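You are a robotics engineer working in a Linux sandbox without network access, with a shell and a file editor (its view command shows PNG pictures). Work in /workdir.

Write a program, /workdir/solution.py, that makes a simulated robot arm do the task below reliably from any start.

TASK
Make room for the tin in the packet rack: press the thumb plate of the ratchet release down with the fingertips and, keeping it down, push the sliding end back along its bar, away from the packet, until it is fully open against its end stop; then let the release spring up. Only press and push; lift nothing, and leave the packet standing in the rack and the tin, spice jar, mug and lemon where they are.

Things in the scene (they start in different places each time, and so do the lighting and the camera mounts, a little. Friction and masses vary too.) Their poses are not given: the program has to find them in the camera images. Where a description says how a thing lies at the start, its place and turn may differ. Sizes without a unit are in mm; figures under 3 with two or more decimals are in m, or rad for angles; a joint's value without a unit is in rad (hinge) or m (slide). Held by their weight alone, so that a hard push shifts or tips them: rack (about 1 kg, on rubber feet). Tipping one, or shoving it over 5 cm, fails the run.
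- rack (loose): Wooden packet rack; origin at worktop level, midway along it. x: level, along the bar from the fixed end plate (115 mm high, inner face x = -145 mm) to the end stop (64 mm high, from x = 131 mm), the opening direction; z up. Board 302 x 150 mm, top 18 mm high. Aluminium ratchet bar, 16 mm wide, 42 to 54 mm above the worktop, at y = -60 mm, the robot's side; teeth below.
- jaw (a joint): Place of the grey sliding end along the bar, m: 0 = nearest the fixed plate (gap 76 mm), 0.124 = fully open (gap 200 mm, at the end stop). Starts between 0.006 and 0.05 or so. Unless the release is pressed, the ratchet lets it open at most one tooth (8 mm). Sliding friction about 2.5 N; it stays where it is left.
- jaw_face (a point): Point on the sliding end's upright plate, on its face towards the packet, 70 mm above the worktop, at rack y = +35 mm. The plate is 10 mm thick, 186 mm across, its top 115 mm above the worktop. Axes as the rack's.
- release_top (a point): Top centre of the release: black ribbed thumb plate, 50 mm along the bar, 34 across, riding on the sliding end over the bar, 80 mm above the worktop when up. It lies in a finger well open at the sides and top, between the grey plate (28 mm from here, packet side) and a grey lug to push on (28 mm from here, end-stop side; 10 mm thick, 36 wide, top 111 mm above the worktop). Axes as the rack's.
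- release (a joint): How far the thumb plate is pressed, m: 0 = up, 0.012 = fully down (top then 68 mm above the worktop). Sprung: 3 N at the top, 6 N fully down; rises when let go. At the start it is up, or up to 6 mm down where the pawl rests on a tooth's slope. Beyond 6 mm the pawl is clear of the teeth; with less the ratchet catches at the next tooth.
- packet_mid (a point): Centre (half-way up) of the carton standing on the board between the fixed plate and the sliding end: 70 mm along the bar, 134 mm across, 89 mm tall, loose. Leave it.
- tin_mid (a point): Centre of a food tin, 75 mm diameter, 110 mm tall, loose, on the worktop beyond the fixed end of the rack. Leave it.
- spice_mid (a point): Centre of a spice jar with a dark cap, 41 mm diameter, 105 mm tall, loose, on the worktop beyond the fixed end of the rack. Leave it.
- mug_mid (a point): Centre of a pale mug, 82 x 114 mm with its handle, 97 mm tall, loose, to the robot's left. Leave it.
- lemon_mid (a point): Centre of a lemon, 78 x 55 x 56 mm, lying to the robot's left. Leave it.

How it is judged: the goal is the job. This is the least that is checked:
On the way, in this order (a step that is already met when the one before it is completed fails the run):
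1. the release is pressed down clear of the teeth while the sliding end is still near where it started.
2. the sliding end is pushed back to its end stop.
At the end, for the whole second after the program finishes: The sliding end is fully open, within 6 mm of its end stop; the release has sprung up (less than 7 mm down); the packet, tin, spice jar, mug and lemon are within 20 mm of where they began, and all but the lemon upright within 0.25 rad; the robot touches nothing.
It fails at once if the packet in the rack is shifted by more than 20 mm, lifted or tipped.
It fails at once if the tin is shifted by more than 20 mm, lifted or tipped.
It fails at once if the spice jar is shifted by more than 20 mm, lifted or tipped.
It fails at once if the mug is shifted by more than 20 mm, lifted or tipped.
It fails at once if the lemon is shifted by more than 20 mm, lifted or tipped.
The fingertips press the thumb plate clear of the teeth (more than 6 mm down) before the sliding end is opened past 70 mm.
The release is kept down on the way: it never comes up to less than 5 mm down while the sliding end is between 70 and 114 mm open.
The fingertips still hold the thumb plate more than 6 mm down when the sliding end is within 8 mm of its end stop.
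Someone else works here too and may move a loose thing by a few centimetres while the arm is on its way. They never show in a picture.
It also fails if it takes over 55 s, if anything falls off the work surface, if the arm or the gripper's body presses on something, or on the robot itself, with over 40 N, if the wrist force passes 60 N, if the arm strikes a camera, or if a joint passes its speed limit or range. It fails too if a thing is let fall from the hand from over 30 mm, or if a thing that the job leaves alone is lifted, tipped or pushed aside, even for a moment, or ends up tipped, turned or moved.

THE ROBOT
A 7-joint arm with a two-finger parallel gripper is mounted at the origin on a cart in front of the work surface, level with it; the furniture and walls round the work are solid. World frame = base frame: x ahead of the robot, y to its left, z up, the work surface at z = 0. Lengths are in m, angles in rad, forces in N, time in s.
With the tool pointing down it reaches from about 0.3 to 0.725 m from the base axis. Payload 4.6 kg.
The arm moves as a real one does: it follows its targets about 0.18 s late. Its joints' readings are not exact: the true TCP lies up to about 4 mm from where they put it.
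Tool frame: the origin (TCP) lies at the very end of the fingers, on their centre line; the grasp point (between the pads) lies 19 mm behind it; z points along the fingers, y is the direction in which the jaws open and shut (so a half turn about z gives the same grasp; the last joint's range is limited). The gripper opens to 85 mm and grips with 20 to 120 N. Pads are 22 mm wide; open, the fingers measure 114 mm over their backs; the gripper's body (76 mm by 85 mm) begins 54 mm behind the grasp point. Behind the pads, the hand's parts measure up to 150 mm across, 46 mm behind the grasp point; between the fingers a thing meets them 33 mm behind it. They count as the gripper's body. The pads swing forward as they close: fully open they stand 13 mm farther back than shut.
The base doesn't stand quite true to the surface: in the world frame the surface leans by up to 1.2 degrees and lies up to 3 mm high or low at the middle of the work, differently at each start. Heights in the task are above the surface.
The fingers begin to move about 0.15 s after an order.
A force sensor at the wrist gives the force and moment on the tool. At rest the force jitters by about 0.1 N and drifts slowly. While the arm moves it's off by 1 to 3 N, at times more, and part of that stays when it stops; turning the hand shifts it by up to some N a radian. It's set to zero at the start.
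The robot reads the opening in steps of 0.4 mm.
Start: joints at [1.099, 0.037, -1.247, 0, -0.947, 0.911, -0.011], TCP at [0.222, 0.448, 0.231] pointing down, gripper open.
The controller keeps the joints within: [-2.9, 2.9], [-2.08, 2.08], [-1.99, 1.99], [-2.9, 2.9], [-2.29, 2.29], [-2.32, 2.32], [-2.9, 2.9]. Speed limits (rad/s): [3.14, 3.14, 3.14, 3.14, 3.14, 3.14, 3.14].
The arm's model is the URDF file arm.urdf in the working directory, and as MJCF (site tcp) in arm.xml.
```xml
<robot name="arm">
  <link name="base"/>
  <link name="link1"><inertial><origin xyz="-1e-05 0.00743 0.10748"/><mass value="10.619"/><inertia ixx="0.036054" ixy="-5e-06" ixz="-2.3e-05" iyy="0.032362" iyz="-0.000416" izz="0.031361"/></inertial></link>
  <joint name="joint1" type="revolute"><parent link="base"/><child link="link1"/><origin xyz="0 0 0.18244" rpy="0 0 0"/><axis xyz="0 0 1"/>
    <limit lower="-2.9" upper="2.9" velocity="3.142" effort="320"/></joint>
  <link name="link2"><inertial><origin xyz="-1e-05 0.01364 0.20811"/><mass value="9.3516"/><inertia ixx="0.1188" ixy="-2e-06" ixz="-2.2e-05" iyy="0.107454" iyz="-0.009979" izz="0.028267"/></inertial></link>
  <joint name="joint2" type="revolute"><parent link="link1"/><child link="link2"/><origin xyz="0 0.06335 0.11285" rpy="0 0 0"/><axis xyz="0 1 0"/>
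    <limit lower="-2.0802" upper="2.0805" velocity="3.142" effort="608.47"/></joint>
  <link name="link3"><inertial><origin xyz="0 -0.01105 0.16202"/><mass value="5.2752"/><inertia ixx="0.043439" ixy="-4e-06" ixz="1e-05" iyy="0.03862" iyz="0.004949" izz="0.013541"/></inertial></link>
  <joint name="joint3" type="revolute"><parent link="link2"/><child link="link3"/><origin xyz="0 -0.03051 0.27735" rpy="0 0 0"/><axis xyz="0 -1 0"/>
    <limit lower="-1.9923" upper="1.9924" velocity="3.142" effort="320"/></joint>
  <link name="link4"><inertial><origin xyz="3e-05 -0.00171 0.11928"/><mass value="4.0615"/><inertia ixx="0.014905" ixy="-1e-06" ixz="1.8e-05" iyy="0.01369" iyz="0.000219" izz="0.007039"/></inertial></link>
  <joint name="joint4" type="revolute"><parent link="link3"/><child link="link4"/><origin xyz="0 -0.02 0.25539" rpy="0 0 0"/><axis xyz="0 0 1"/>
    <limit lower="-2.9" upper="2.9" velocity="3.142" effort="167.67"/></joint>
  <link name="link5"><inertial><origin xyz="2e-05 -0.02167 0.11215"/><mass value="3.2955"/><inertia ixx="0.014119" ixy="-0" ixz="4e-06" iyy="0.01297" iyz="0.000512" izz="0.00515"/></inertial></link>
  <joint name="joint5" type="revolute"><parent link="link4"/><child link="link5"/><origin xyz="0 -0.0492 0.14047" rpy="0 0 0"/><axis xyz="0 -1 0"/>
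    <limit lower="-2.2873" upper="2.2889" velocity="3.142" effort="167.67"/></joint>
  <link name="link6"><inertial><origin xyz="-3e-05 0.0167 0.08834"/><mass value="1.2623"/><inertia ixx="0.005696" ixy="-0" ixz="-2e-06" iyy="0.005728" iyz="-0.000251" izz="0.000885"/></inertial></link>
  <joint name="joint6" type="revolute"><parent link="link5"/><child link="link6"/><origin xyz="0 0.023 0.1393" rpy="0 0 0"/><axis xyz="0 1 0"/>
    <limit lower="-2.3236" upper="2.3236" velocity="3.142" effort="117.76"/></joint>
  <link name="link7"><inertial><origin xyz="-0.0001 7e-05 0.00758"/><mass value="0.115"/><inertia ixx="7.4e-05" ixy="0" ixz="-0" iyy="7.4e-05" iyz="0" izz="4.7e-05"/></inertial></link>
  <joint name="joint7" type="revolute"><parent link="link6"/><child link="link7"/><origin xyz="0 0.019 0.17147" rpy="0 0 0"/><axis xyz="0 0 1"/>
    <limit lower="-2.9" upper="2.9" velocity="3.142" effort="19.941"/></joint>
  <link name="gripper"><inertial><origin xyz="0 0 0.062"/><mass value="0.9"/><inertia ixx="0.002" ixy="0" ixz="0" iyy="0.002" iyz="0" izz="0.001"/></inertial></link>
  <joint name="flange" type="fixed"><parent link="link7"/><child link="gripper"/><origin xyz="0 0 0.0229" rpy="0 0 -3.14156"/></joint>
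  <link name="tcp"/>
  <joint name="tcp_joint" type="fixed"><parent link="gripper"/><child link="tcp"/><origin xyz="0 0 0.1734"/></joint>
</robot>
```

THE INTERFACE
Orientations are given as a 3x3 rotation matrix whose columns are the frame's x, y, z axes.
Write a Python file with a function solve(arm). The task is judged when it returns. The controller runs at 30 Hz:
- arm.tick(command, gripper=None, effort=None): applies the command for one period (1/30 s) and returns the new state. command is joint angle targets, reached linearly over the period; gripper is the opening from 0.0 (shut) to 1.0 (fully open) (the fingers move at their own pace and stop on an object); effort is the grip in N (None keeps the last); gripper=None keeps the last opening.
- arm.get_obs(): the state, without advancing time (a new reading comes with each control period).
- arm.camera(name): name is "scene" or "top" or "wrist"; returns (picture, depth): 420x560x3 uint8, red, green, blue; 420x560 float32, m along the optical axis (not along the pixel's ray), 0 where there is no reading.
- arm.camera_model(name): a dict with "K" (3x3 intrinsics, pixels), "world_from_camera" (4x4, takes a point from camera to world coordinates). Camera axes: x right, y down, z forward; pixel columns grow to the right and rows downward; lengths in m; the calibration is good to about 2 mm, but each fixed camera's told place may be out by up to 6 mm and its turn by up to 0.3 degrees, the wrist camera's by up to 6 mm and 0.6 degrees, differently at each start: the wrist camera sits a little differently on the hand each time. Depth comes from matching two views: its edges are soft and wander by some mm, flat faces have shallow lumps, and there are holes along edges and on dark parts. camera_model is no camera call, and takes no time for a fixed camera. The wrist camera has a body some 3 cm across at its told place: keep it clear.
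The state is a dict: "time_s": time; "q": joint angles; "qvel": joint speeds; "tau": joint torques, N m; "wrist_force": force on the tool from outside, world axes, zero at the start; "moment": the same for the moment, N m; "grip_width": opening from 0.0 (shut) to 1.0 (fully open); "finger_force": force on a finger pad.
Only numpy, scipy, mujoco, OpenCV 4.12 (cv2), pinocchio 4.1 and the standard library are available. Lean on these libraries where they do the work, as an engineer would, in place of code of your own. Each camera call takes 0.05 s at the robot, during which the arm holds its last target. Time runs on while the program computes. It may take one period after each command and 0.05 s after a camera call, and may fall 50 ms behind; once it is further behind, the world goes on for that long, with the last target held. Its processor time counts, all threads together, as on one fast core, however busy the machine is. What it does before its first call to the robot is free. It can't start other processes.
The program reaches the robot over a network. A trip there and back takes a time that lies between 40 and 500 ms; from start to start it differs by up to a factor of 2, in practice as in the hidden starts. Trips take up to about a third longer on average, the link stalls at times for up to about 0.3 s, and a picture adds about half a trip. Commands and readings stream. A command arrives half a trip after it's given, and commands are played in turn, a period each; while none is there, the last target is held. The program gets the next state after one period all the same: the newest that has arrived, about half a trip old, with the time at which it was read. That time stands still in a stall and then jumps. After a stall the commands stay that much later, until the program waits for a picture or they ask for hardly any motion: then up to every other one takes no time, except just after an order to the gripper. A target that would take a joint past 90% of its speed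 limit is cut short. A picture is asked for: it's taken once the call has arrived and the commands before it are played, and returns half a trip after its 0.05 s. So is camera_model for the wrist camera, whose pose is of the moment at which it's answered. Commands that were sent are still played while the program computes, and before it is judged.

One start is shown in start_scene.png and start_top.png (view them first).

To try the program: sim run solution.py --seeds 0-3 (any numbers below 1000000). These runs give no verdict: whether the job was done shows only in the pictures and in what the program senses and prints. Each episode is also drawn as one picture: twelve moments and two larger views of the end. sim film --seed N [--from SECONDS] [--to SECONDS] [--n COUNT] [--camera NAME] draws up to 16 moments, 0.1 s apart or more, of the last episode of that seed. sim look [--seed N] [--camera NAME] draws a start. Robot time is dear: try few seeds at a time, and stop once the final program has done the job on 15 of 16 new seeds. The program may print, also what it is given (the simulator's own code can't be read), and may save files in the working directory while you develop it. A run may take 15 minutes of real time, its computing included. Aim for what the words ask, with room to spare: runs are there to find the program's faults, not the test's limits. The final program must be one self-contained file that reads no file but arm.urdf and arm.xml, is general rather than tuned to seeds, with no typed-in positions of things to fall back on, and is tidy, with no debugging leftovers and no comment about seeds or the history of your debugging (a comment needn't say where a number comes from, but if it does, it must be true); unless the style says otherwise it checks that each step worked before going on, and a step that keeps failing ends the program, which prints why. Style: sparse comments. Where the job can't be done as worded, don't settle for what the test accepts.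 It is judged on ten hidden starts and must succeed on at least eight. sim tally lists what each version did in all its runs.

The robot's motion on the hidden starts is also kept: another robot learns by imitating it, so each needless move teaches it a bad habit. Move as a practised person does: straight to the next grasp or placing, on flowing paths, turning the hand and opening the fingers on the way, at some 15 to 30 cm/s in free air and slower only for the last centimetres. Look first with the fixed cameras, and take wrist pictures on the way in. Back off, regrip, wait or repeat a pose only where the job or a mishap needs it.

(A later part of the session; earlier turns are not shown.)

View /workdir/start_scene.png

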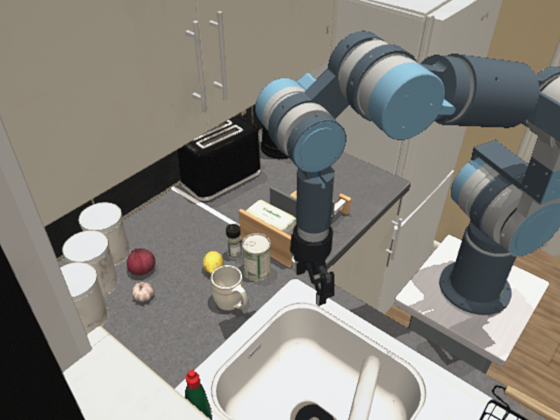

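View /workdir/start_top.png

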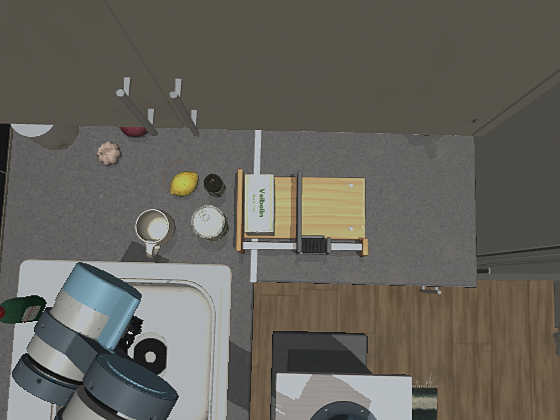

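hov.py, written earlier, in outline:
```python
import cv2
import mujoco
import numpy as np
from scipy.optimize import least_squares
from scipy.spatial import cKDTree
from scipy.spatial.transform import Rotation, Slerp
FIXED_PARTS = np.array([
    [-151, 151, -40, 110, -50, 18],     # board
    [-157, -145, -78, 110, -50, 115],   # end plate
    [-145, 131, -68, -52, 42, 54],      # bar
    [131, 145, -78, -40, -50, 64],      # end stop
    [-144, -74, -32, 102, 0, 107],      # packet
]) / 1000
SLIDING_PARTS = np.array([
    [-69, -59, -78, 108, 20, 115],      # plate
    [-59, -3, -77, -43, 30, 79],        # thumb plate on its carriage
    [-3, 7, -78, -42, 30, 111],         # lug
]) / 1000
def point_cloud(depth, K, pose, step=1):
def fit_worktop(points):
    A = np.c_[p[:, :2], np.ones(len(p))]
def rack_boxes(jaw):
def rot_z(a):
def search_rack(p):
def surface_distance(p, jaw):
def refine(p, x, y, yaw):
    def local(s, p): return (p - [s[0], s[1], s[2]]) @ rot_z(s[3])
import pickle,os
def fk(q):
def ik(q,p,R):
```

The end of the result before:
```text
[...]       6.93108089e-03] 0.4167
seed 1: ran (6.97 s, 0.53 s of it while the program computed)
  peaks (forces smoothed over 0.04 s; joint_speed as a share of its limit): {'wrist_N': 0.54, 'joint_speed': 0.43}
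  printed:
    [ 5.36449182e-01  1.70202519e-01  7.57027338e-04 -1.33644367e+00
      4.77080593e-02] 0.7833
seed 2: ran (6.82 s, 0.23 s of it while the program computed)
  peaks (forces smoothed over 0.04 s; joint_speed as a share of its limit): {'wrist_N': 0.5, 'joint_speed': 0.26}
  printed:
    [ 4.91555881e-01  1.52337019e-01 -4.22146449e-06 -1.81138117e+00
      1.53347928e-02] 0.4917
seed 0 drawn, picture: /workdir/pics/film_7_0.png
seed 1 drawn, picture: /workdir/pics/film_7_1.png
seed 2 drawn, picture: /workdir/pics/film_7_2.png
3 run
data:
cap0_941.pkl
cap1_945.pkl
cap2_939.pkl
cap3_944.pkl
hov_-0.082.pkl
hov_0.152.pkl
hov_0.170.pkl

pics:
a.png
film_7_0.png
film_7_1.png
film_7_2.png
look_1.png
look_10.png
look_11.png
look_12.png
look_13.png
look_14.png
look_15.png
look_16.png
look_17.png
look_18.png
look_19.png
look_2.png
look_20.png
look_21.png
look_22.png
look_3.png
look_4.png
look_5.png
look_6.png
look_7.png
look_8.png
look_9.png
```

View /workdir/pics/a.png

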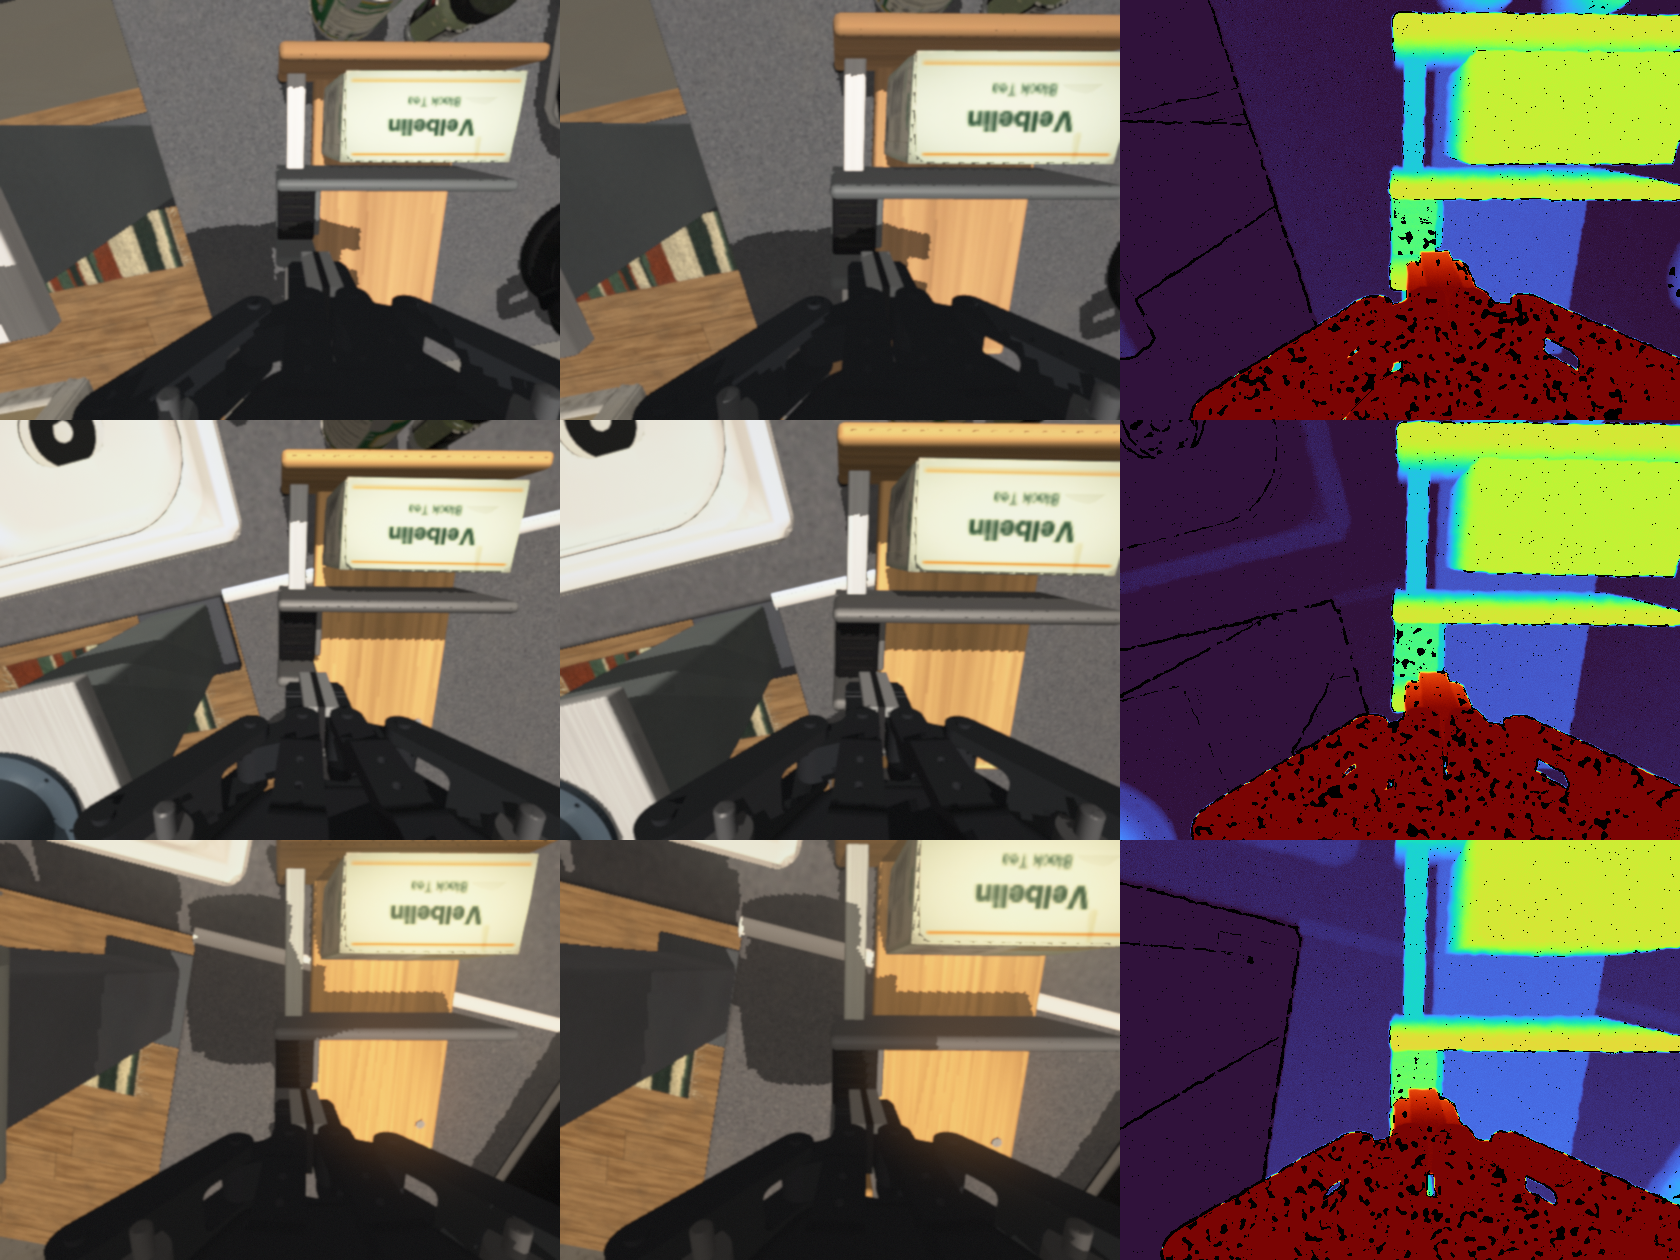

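```bash
cd /workdir; cat > t3.py <<'E'
from hov import *
import glob
np.set_printoptions(precision=4,suppress=True,linewidth=160)
A=np.full((1300,1700,3),255,'u1')
def plot(p,c,a,b,o,sc=2500):
    u=(o[0]+p[:,a]*sc).astype(int);v=(o[1]-p[:,b]*sc).astype(int);k=(u>=0)&(u<1700)&(v>=0)&(v<1300);A[v[k],u[k]]=c[k] if np.ndim(c)>1 else c
for n,f in enumerate(sorted(glob.glob('data/hov*'))):
    d=pickle.load(open(f,'rb'));Rr,pr,j=d['rack']
    for (im,dep),m,ob in d['w']:
        T=m['world_from_camera'];P=point_cloud(dep,m['K'],T);C=im[dep>0][:,::-1]
        a,B=fk(ob['q']);print('cam in tool',(T[:3,3]-a)@B)
        l=(P-pr)@Rr
        s,q=refine(l,0,0,0);print(s,j,q)
        l=(l-s[:3])@rot_z(s[3])
        k=(abs(l[:,0])<.17)&(l[:,1]>-.1)&(l[:,1]<.13)&(l[:,2]<.125)&(l[:,2]>-.02)
        ls=l.copy();ls[l[:,0]>-.072+s[4],0]+=.03-s[4]
        kk=k&(l[:,2]>.01)
        col=cv2.applyColorMap(np.clip(l[:,2]/.125*255,0,255).astype('u1'),cv2.COLORMAP_TURBO)[:,0]
        plot(ls[kk],col[kk],0,1,(450,330))
        kk=k&(abs(l[:,1]+.06)<.006);plot(ls[kk],C[kk]*.7,0,2,(450,900))
        kk=k&(abs(l[:,1]-.03)<.02);plot(ls[kk],C[kk]*.7,0,2,(450,1270))
        kk=k&(abs(ls[:,0]+.003)<.012);plot(ls[kk],C[kk]*.7,1,2,(1250,350))
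        t=(P-a)@B;k=(t[:,2]>-.06)&(t[:,2]<.015)&(abs(t[:,1])<.04)
        cc=[(255,0,0),(0,150,0),(0,0,255)][n]
        plot(t[k],cc,0,2,(1050,520),5000);plot(t[k],cc,1,2,(1450,520),5000)
    L=d['log'];qc=np.array([x[0][0] for x in L[:66]]);qo=np.array([x[1]['q'][0] for x in L[:66]]);tt=np.array([x[1]['time_s'] for x in L])
    print('lag ticks',[round(i-np.interp(-qo[i],-qc,np.arange(66)),1) for i in range(20,66,8)]);print(np.diff(tt))
    print(np.array([x[1]['wrist_force'] for x in L[::8]]).T)
    print([np.round((fk(x[1]['q'])[0]-fk(x[0])[0])*1000,1) for x in L[-5:]], L[-1][1]['grip_width'])
for b in rack_boxes(.03):
    cv2.rectangle(A,(int(450+b[0]*2500),int(330-b[2]*2500)),(int(450+b[1]*2500),int(330-b[3]*2500)),(0,0,0))
    for oy in (900,1270):cv2.rectangle(A,(int(450+b[0]*2500),int(oy-max(0,b[4])*2500)),(int(450+b[1]*2500),int(oy-b[5]*2500)),(0,0,255))
    cv2.rectangle(A,(int(1250+b[2]*2500),int(350-max(0,b[4])*2500)),(int(1250+b[3]*2500),int(350-b[5]*2500)),(0,0,255))
for o in(1050,1450):cv2.drawMarker(A,(o,520),(0,0,0),markerSize=110)
cv2.imwrite('pics/a.png',A)
E
python t3.py
```

View /workdir/pics/a.png

View /workdir/pics/film_7_0.png

```text
cam in tool [ 0.0675 -0.0142 -0.1429]
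[ 0.0098  0.0012 -0.0006  0.0026 -0.002 ] 0.006931080894182432 0.9496062992125984
cam in tool [ 0.0685 -0.0151 -0.1417]
[ 0.0062 -0.002  -0.0076 -0.0042 -0.002 ] 0.006931080894182432 0.9528116397955171
lag ticks [np.float64(11.7), np.float64(12.3), np.float64(12.5), np.float64(12.9), np.float64(12.9), np.float64(13.1)]
[0.0333 0.0167 0.0333 0.025  0.0333 0.05   0.0334 0.025  0.     0.0666 0.025  0.05   0.025  0.025  0.0584 0.0166 0.025  0.0334 0.05   0.0416 0.0334 0.0333
 0.0167 0.025  0.05   0.0416 0.025  0.0334 0.0416 0.0167 0.025  0.05   0.0167 0.0333 0.05   0.0333 0.0334 0.0333 0.0083 0.0334 0.0583 0.0167 0.05   0.025
 0.0166 0.0334 0.0666 0.025  0.0167 0.0583 0.025  0.0334 0.025  0.0416 0.0334 0.0333 0.0417 0.025  0.025  0.0416 0.0334 0.0333 0.0333 0.0167 0.0333 0.6584
 0.0333 0.025  0.0167 0.0333 0.0583 0.0334 0.0333 0.025  0.0333 0.025  0.0334 0.0333 0.025  0.05   0.0417 0.0333 0.025  0.0417 0.0333 0.0333 0.025  0.0417
 0.0333 0.0334 0.0333 0.6083 0.025  0.025  0.0417 0.0333]
[[-0.108   0.0121 -0.3472 -1.1821 -1.443  -1.0584 -0.154  -0.0451 -0.9594 -0.693  -0.8349 -1.546  -0.802 ]
 [ 0.0137  0.0257  0.1111  1.3778  1.7211  3.0634  0.1532  1.4058 -0.6097  0.3523  0.1792  0.7261 -0.0035]
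 [ 0.0919  0.0644 -0.3676 -0.1889  0.4425 -1.2366  0.1414  0.8232  0.3823 -0.3045 -0.128   0.3278  0.0752]]
[array([0.1, 0. , 0.3]), array([0.1, 0. , 0.2]), array([0.1, 0.1, 0.2]), array([0.1, 0.1, 0.2]), array([0.1, 0.1, 0.1])] 0.0
cam in tool [ 0.0682 -0.0148 -0.1428]
[ 0.011   0.0025 -0.0013 -0.0054  0.0066] 0.015334792827366958 0.95146771037182
cam in tool [ 0.0685 -0.0151 -0.1416]
[ 0.009  -0.0006 -0.0084 -0.0084  0.0159] 0.015334792827366958 0.9835616438356164
lag ticks [np.float64(12.5), np.float64(12.0), np.float64(12.2), np.float64(12.8), np.float64(12.8), np.float64(13.5)]
[0.0333 0.0417 0.0333 0.025  0.0334 0.0083 0.0333 0.0667 0.0333 0.0334 0.0333 0.0333 0.0167 0.025  0.05   0.0333 0.0334 0.0333 0.0333 0.0167 0.0333 0.0584
 0.025  0.0333 0.0417 0.0333 0.0333 0.0334 0.0333 0.0333 0.0334 0.0333 0.0333 0.0334 0.0333 0.0333 0.0167 0.0333 0.05   0.025  0.0167 0.0417 0.0333 0.0417
 0.0416 0.0334 0.0333 0.025  0.0333 0.0417 0.0333 0.0334 0.0333 0.0333 0.0334 0.0333 0.0333 0.0334 0.0333 0.0167 0.0333 0.0083 0.0334 0.0666 0.0334 0.6833
 0.0417 0.0333 0.0333 0.025  0.0167 0.0333 0.0334 0.0583 0.0333 0.0334 0.0333 0.0333 0.0334 0.025  0.0333 0.0417 0.025  0.0333 0.0333 0.0417 0.0333 0.0334
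 0.0333 0.0333 0.025  0.675  0.0334 0.0333 0.0333 0.0167]
[[-0.122  -0.1385 -0.3382 -0.5643  0.0358  0.2831 -0.4249 -1.1748 -0.6664  0.1324  0.1193 -0.2145  0.2641]
 [-0.2062 -0.0553 -0.2637 -0.4922  1.4035 -0.6263  0.6358  0.4377  0.1158 -0.3157  0.0004 -0.5654  0.0773]
 [-0.0485  0.031   0.3464 -0.633  -0.4402 -0.8043 -0.4584  0.4522 -0.9027 -0.138   0.1129  1.1514  0.0393]]
[array([0. , 0.1, 0.2]), array([0. , 0.1, 0.2]), array([0. , 0.1, 0.2]), array([0. , 0.1, 0.1]), array([0. , 0.1, 0.1])] 0.0
cam in tool [ 0.0678 -0.0148 -0.1428]
[ 0.0162  0.0006  0.0041  0.0074 -0.0119] 0.047708059298898826 0.8431217973985021
cam in tool [ 0.0685 -0.0151 -0.1416]
[ 0.0111  0.0036 -0.0032  0.0465 -0.0078] 0.047708059298898826 0.8154269972451791
lag ticks [np.float64(11.3), np.float64(11.8), np.float64(12.3), np.float64(12.2), np.float64(12.4), np.float64(12.8)]
[0.025  0.0333 0.0417 0.025  0.0333 0.0417 0.0166 0.0334 0.0416 0.0167 0.0333 0.0584 0.025  0.025  0.0333 0.0333 0.05   0.0334 0.0333 0.0167 0.0333 0.025
 0.0167 0.0333 0.0667 0.0333 0.0417 0.025  0.0333 0.0417 0.0333 0.0333 0.0334 0.0333 0.025  0.0333 0.0417 0.0167 0.0333 0.0417 0.0333 0.0417 0.0333 0.0333
 0.025  0.0334 0.0416 0.025  0.0334 0.0333 0.0333 0.0417 0.0333 0.0334 0.025  0.0333 0.0333 0.0417 0.025  0.0333 0.0334 0.0333 0.0333 0.0334 0.0416 0.65
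 0.0334 0.0333 0.0333 0.025  0.0334 0.0333 0.025  0.0333 0.0584 0.0333 0.0333 0.025  0.     0.0334 0.0583 0.0333 0.05   0.025  0.0334 0.0333 0.0417 0.025
 0.025  0.0416 0.0334 0.6166 0.0334 0.0333 0.0333 0.025 ]
[[-0.1118  0.0447  0.1508 -0.3847 -1.0296  0.3626  0.7015  1.5001  0.0279  0.6181  0.8491  1.1377  0.8461]
 [ 0.1635  0.0467  0.3892  1.4766  1.8921  3.3335 -0.543   0.3982  0.1331  1.3132  1.4673  0.7585  0.9013]
 [-0.0847 -0.0522  0.6013 -0.9979  1.8384 -0.6403  0.8253  1.6271  0.672  -0.3137 -0.0058  1.6761  0.3038]]
[array([ 0.1, -0.1,  0.3]), array([ 0.1, -0.1,  0.3]), array([ 0.1, -0.1,  0.2]), array([ 0.1, -0. ,  0.2]), array([ 0.1, -0. ,  0.1])] 0.0
```

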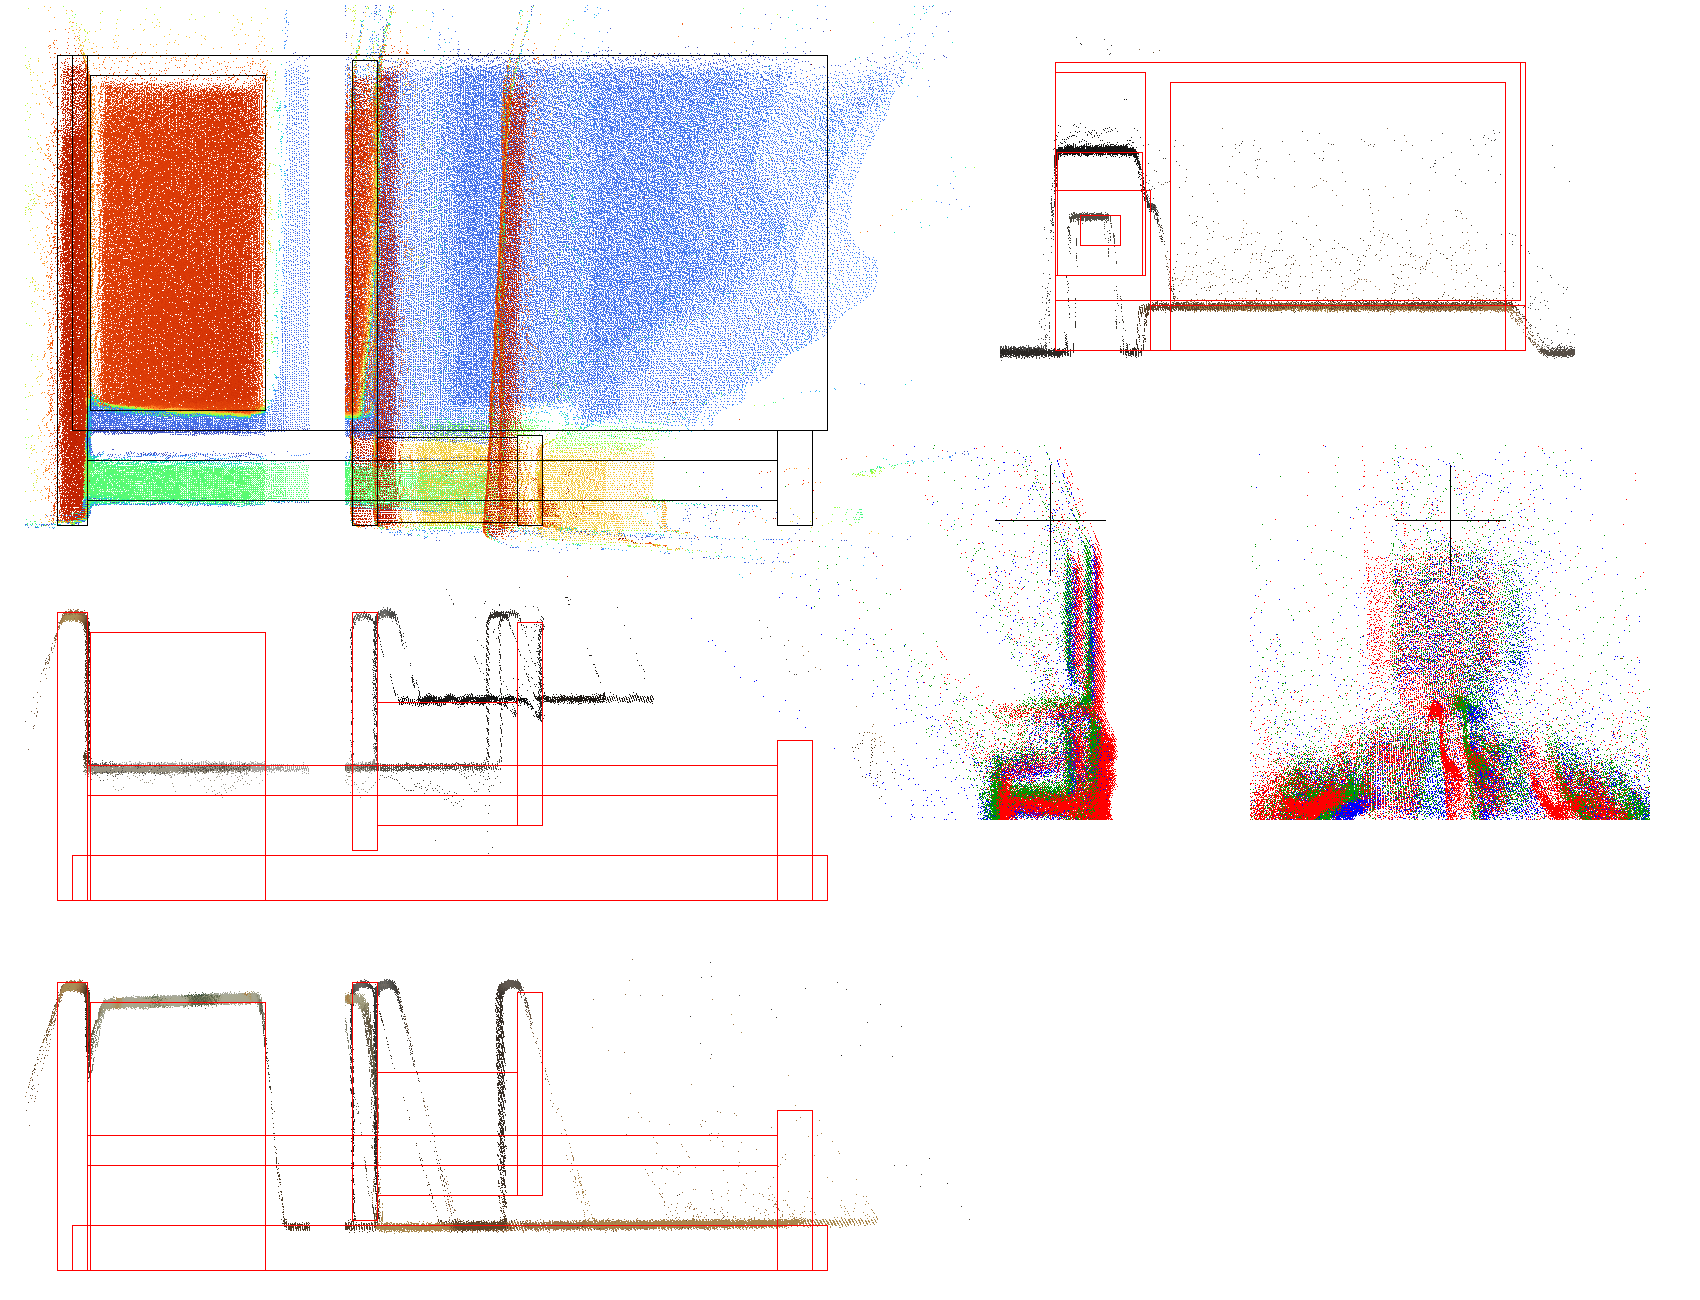

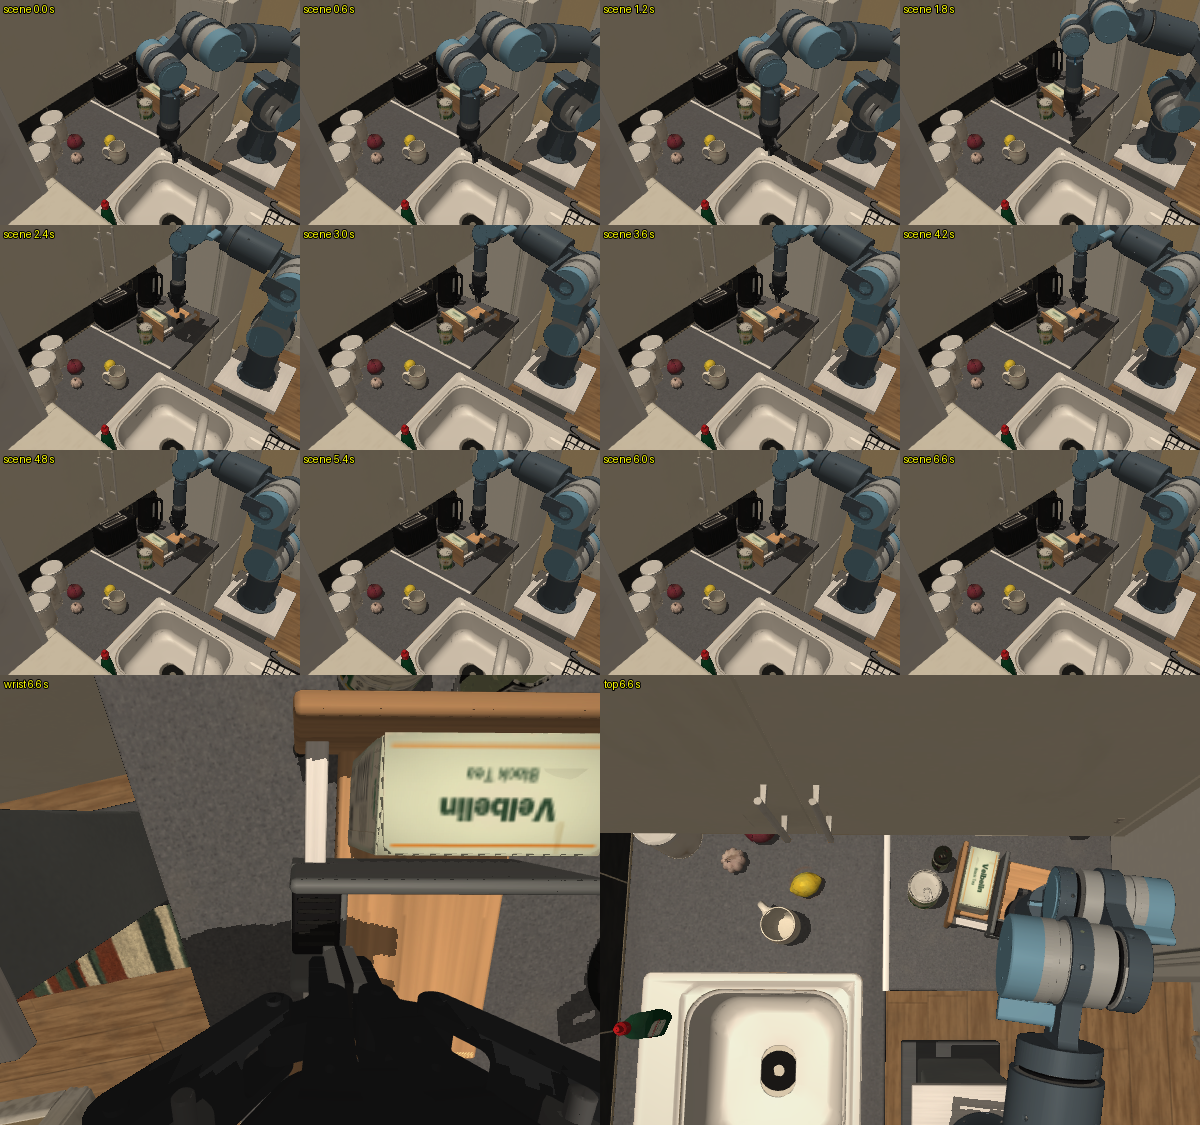

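```bash
cd /workdir; cat > solution.py <<'E'
"""Open the packet rack: press the ratchet release with shut fingertips and push the sliding end to its stop."""
from dataclasses import dataclass

import cv2
import mujoco
import numpy as np
from scipy.spatial import cKDTree
from scipy.spatial.transform import Rotation, Slerp

cv2.setNumThreads(1)

DT = 1 / 30

# Boxes in the rack frame as x0, x1, y0, y1, z0, z1; the sliding parts at jaw = 0.
FIXED_PARTS = np.array([
    [-151, 151, -40, 110, 0, 18],      # board
    [-157, -145, -76, 110, 0, 115],    # end plate
    [-145, 131, -68, -52, 42, 54],     # bar
    [131, 145, -78, -40, 0, 64],       # end stop
    [-143, -73, -32, 102, 18, 107],    # packet
]) / 1000
SLIDING_PARTS = np.array([
    [-69, -59, -77, 109, 20, 115],     # plate
    [-56, -6, -77, -43, 58, 80],       # thumb plate
    [-3, 7, -78, -42, 58, 111],        # lug
]) / 1000
BAR_Y = -0.060
RELEASE_X = -0.031
LUG_X = -0.003
RELEASE_UP = 0.080
RELEASE_DOWN = 0.068
JAW_OPEN = 0.124

TIP_HALF = np.array([0.011, 0.0075])   # the shut fingertips' half size along tool x and y
HOUSINGS = {"link5": (0.060, -0.045, 0.140), "link6": (0.055, -0.135, 0.040)}   # radius, from y, to y
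WALL_MARGIN = 0.04
LOOK_HEIGHT = 0.18
LUG_GAP = 0.006


class Failure(Exception):
    pass


def rot_z(angle):
    return Rotation.from_rotvec([0, 0, angle]).as_matrix()


@dataclass
class Rack:
    origin: np.ndarray
    axes: np.ndarray
    jaw: float

    def world(self, p):
        return self.origin + self.axes @ np.asarray(p)

    def local(self, p):
        return (p - self.origin) @ self.axes


# ---------------------------------------------------------------- seeing

def point_cloud(depth, K, pose, step=1):
    v, u = np.mgrid[:depth.shape[0]:step, :depth.shape[1]:step]
    d = depth[::step, ::step]
    rays = np.stack([(u - K[0, 2]) / K[0, 0], (v - K[1, 2]) / K[1, 1], np.ones(d.shape)], -1)
    return np.einsum("ij,nj->ni", pose[:3, :3], (rays * d[..., None])[d > 0]) + pose[:3, 3]


def fit_worktop(points):
    """Origin and axes of a frame lying in the worktop."""
    p = points[(np.abs(points[:, 2]) < 0.035) & (points[:, 0] > 0.3)][::10]
    A = np.c_[p[:, :2], np.ones(len(p))]
    plane = np.array([0, 0, np.median(p[:, 2])])
    for band in (0.02, 0.012, 0.008, 0.006, 0.004, 0.004):
        near = np.abs(A @ plane - p[:, 2]) < band
        plane = np.linalg.solve(A[near].T @ A[near], A[near].T @ p[near, 2])
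    tilt = Rotation.align_vectors([[-plane[0], -plane[1], 1]], [[0, 0, 1]])[0]
    return np.array([0, 0, plane[2]]), tilt.as_matrix()


def wall_footprint(points, joints):
    """Plan view of the tall furniture, without the arm itself."""
    tall = points[(points[:, 2] > 0.16) & (points[:, 2] < 0.85), :2]
    cells, count = np.unique(np.round(tall / 0.01) @ [1, 1j], return_counts=True)
    cells = np.c_[cells.real, cells.imag][count >= 8] * 0.01
    return cKDTree(cells[cKDTree(joints[:, :2]).query(cells)[0] > 0.25])


def rack_boxes(jaw):
    return np.vstack([FIXED_PARTS, SLIDING_PARTS + [jaw, jaw, 0, 0, 0, 0]])


def search_rack(points, guess, reach, turn):
    """Match the rack's height map over places and turns round a guess."""
    cell, half = 0.005, 38
    n = int(reach / cell) + half
    p = guess.local(points)
    p = p[(np.abs(p[:, :2]).max(1) < n * cell) & (p[:, 2] > -0.02) & (p[:, 2] < 0.135)]
    index = np.round(p[:, :2] / cell + n).astype(int) @ [2 * n + 1, 1]
    count, total = (np.bincount(index, w, (2 * n + 1) ** 2).reshape(2 * n + 1, -1) for w in (None, p[:, 2]))
    level = np.sqrt(np.maximum(total, 0) / np.maximum(count, 1)).astype(np.float32)
    seen = (count > 0).astype(np.float32)

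    x, y = np.mgrid[-half:half + 1, -half:half + 1] * cell
    model = np.zeros(x.shape, np.float32)
    for b in rack_boxes(guess.jaw):
        model = np.maximum(model, b[5] * ((x > b[0]) & (x <= b[1]) & (y > b[2]) & (y <= b[3])))
    model = cv2.GaussianBlur(np.sqrt(model).astype(np.float32), (0, 0), 1)

    candidates = []
    for yaw in np.linspace(-turn, turn, 2 * int(turn / 0.07) + 1):
        turned = cv2.warpAffine(model, cv2.getRotationMatrix2D((half, half), np.degrees(yaw), 1), model.shape)
        score = 2 * cv2.matchTemplate(level, turned, cv2.TM_CCORR) - cv2.matchTemplate(seen, turned ** 2, cv2.TM_CCORR)
        candidates.append((score.max(), yaw, *np.unravel_index(score.argmax(), score.shape)))
    _, yaw, i, j = max(candidates)
    return Rack(guess.world([(i + half - n) * cell, (j + half - n) * cell, 0]), guess.axes @ rot_z(yaw), guess.jaw)


def face_offsets(p, jaw, eye):
    """Each point's offset from the nearest face turned to the camera, and whether that face slides."""
    faces, slides = [np.array([-1, 1, -1, 1, 0, 0.0])], [False]
    for i, box in enumerate(rack_boxes(jaw)):
        for axis in range(3):
            lo, hi = box[2 * axis:2 * axis + 2]
            if not lo < eye[axis] < hi:
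                faces.append(box.copy())
                faces[-1][2 * axis:2 * axis + 2] = np.clip(eye[axis], lo, hi)
                slides.append(i >= len(FIXED_PARTS))
    faces = np.array(faces)
    offsets = [c[:, None] - np.clip(c[:, None], faces[:, 2 * k], faces[:, 2 * k + 1]) for k, c in enumerate(p.T)]
    nearest = sum(o * o for o in offsets).argmin(1)
    return np.stack([o[np.arange(len(p)), nearest] for o in offsets], 1), np.array(slides)[nearest]


def fit_rack(points, eye, rack):
    """Refine the rack's pose and jaw against a depth cloud; also returns the share of raised points explained."""
    p = rack.local(points)
    inside = (np.abs(p[:, 0]) < 0.168) & (p[:, 1] > -0.1) & (p[:, 1] < 0.13) & (p[:, 2] > -0.015) & (p[:, 2] < 0.13)
    points, p = points[inside], p[inside]
    if len(p) < 1000:
        return rack, 0.0
    # The packet is loose, so it takes no part in the fit.
    keep = ~((p[:, 0] > -0.138) & (p[:, 0] < -0.072) & (p[:, 1] > -0.04) & (p[:, 2] > 0.025))
    points, p = points[keep], p[keep]

    high = p[(p[:, 2] > 0.09) & (p[:, 0] > -0.072) & (p[:, 1] > -0.035), 0]
    jaws = np.arange(0, JAW_OPEN + 0.01, 0.002)
    plate_mid = SLIDING_PARTS[0, :2].mean() + jaws
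    votes = (np.abs(high - plate_mid[:, None]) < 0.005).sum(1)
    if votes.max() < 40:
        return rack, 0.0
    rack = Rack(rack.origin, rack.axes, jaws[votes.argmax()])

    raised, low = points[p[:, 2] > 0.035], points[p[:, 2] <= 0.035]
    points = np.vstack([raised[::len(raised) // 1500 + 1], low[::len(low) // 1000 + 1]])
    for scale in np.geomspace(0.008, 0.002, 16):
        p = rack.local(points)
        offset, slides = face_offsets(p, rack.jaw, rack.local(eye))
        distance = np.linalg.norm(offset, axis=1)
        n = offset / np.maximum(distance, 1e-9)[:, None]
        J = np.c_[n, p[:, 0] * n[:, 1] - p[:, 1] * n[:, 0], n[:, 0] * slides]
        JW = J.T / (1 + (distance / scale) ** 2) ** 2
        step = np.linalg.solve(JW @ J + np.diag([1, 1, 1, 0.01, 1]), JW @ distance)
        rack = Rack(rack.world(step[:3]), rack.axes @ rot_z(step[3]), rack.jaw + step[4])
    return rack, np.mean(distance[p[:, 2] > 0.035] < 0.005)
E
cat > t4.py <<'E'
from solution import *
import pickle,glob,time
np.set_printoptions(precision=4,suppress=True,linewidth=160)
def top(d,key='top'):
    (im,dep),m=d[key];t=time.process_time()
    P=point_cloud(dep,m['K'],m['world_from_camera']);o,R=fit_worktop(P)
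    g=search_rack(P,Rack(o+R@[.5,0,0],R@rot_z(-np.pi/2),.028),.4,.9);t1=time.process_time()
    r,q=fit_rack(P,m['world_from_camera'][:3,3],g);print('top',g.origin,g.axes[:2,0],r.origin,r.axes[:2,0],round(r.jaw,4),q,t1-t,time.process_time()-t1);return r
if __name__=='__main__':
  for f in sorted(glob.glob('data/hov*')):
    d=pickle.load(open(f,'rb'));r=top(d)
    for (im,dep),m,ob in d['w']:
        T=m['world_from_camera'];t=time.process_time();P=point_cloud(dep,m['K'],T,2)
        g=search_rack(P,r,.08,.4);w,q=fit_rack(P,T[:3,3],g)
        print('  ',r.local(g.origin),r.local(w.origin),(r.axes.T@w.axes)[1,0].round(4),round(w.jaw,4),q,time.process_time()-t)
E
python t4.py
```

```text
top [ 0.555  -0.08    0.0013] [-0.2231 -0.9747] [ 0.5544 -0.0834  0.0005] [-0.21   -0.9776] 0.0063 0.7099056603773585 2.9996706810000004 0.16775504199999958
   [0.005 0.    0.   ] [ 0.0093 -0.0021 -0.0002] -0.0048 0.0071 0.9216710182767625 0.42004003999999995
   [ 0.005 -0.005  0.   ] [ 0.0055 -0.0051 -0.0074] -0.0088 0.0072 0.9475713184271396 0.19330124199999865
top [0.495 0.16  0.001] [-0.2231 -0.9747] [0.4953 0.1532 0.0009] [-0.2328 -0.9724] 0.0152 0.7075971731448764 0.6931800330000009 0.13203583299999977
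   [ 0.01  0.   -0.  ] [ 0.0128 -0.0018 -0.0021] -0.0125 0.0158 0.9203152364273205 0.40216532500000035
   [ 0.01  -0.005 -0.   ] [ 0.0108 -0.0044 -0.0094] -0.0143 0.0158 0.9386309992132179 0.11508844200000112
top [ 0.5349  0.175  -0.0031] [ 0.223  -0.9748] [ 0.5388  0.1714 -0.003 ] [ 0.2342 -0.9722] 0.0507 0.7365217391304347 1.5467470740000007 0.2629734250000002
   [ 0.015 -0.005  0.   ] [ 0.017  -0.0036  0.0042] -0.0031 0.0478 0.9382102272727273 0.30747109599999867
   [ 0.01  -0.005 -0.   ] [ 0.0138 -0.0054 -0.0032] -0.0092 0.0476 0.935626102292769 0.16964203799999922
```

```bash
cd /workdir; export OMP_NUM_THREADS=1 OPENBLAS_NUM_THREADS=1; python t4.py | cut -c1-200 | head -3; cat > t5.py <<'E'
from solution import *
import pickle,glob
HE=np.array([[0.0009,-0.9644,-0.2645,0.0684],[1,0.0006,0.0013,-0.0151],[-0.0011,-0.2645,0.9644,-0.1428],[0,0,0,1]])
rows=[]
for f in sorted(glob.glob('data/hov*')):
    d=pickle.load(open(f,'rb'));r=[]
    for (im,dep),m,ob in d['w']:
        t=point_cloud(dep+1e-9,m['K'],HE).reshape(420,560,3)
        s=np.s_[235:335,265:375]
        z=cv2.applyColorMap(np.clip((t[...,0]+.002)/.016*255,0,255).astype('u1'),cv2.COLORMAP_TURBO);z[dep==0]=0
        r+=[im[s][...,::-1],z[s]]
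        t=t[dep>0];k=(t[:,2]>-.032)&(t[:,2]<-.012)&(abs(t[:,1])<.03)&(t[:,0]>-.005)&(t[:,0]<.025)
        print(k.sum(),np.round(np.percentile(t[k,0],[10,50,75,90])*1000,1),np.round(np.percentile(t[k,1],[5,50,95])*1000,1))
    rows.append(np.hstack(r))
cv2.imwrite('pics/a.png',cv2.resize(np.vstack(rows),None,fx=4,fy=4,interpolation=cv2.INTER_NEAREST))
E
python t5.py
```

View /workdir/pics/a.png

```text
top [ 0.555  -0.08    0.0013] [-0.2231 -0.9747] [ 0.5544 -0.0834  0.0005] [-0.21   -0.9776] 0.0063 0.7099056603773585 0.431343754 0.044311623999999994
   [0.005 0.    0.   ] [ 0.0093 -0.0021 -0.0002] -0.0048 0.0071 0.9216710182767625 0.12574716500000016
   [ 0.005 -0.005  0.   ] [ 0.0055 -0.0051 -0.0074] -0.0088 0.0072 0.9475713184271396 0.13049327700000002
1208 [4.4 8.5 9.  9.3] [-10.1   0.8  14.1]
1184 [4.6 8.4 9.  9.3] [-10.3   0.1  13.8]
1208 [3.3 7.2 7.8 8.1] [-11.1   0.2  13.1]
1129 [3.2 7.3 7.8 8.1] [-11.2  -0.1  13.1]
1144 [ 5.6  9.4 10.  10.2] [-15.7  -3.8   8.4]
1161 [ 5.6  9.2 10.1 10.3] [-15.7  -4.1   8.4]
```

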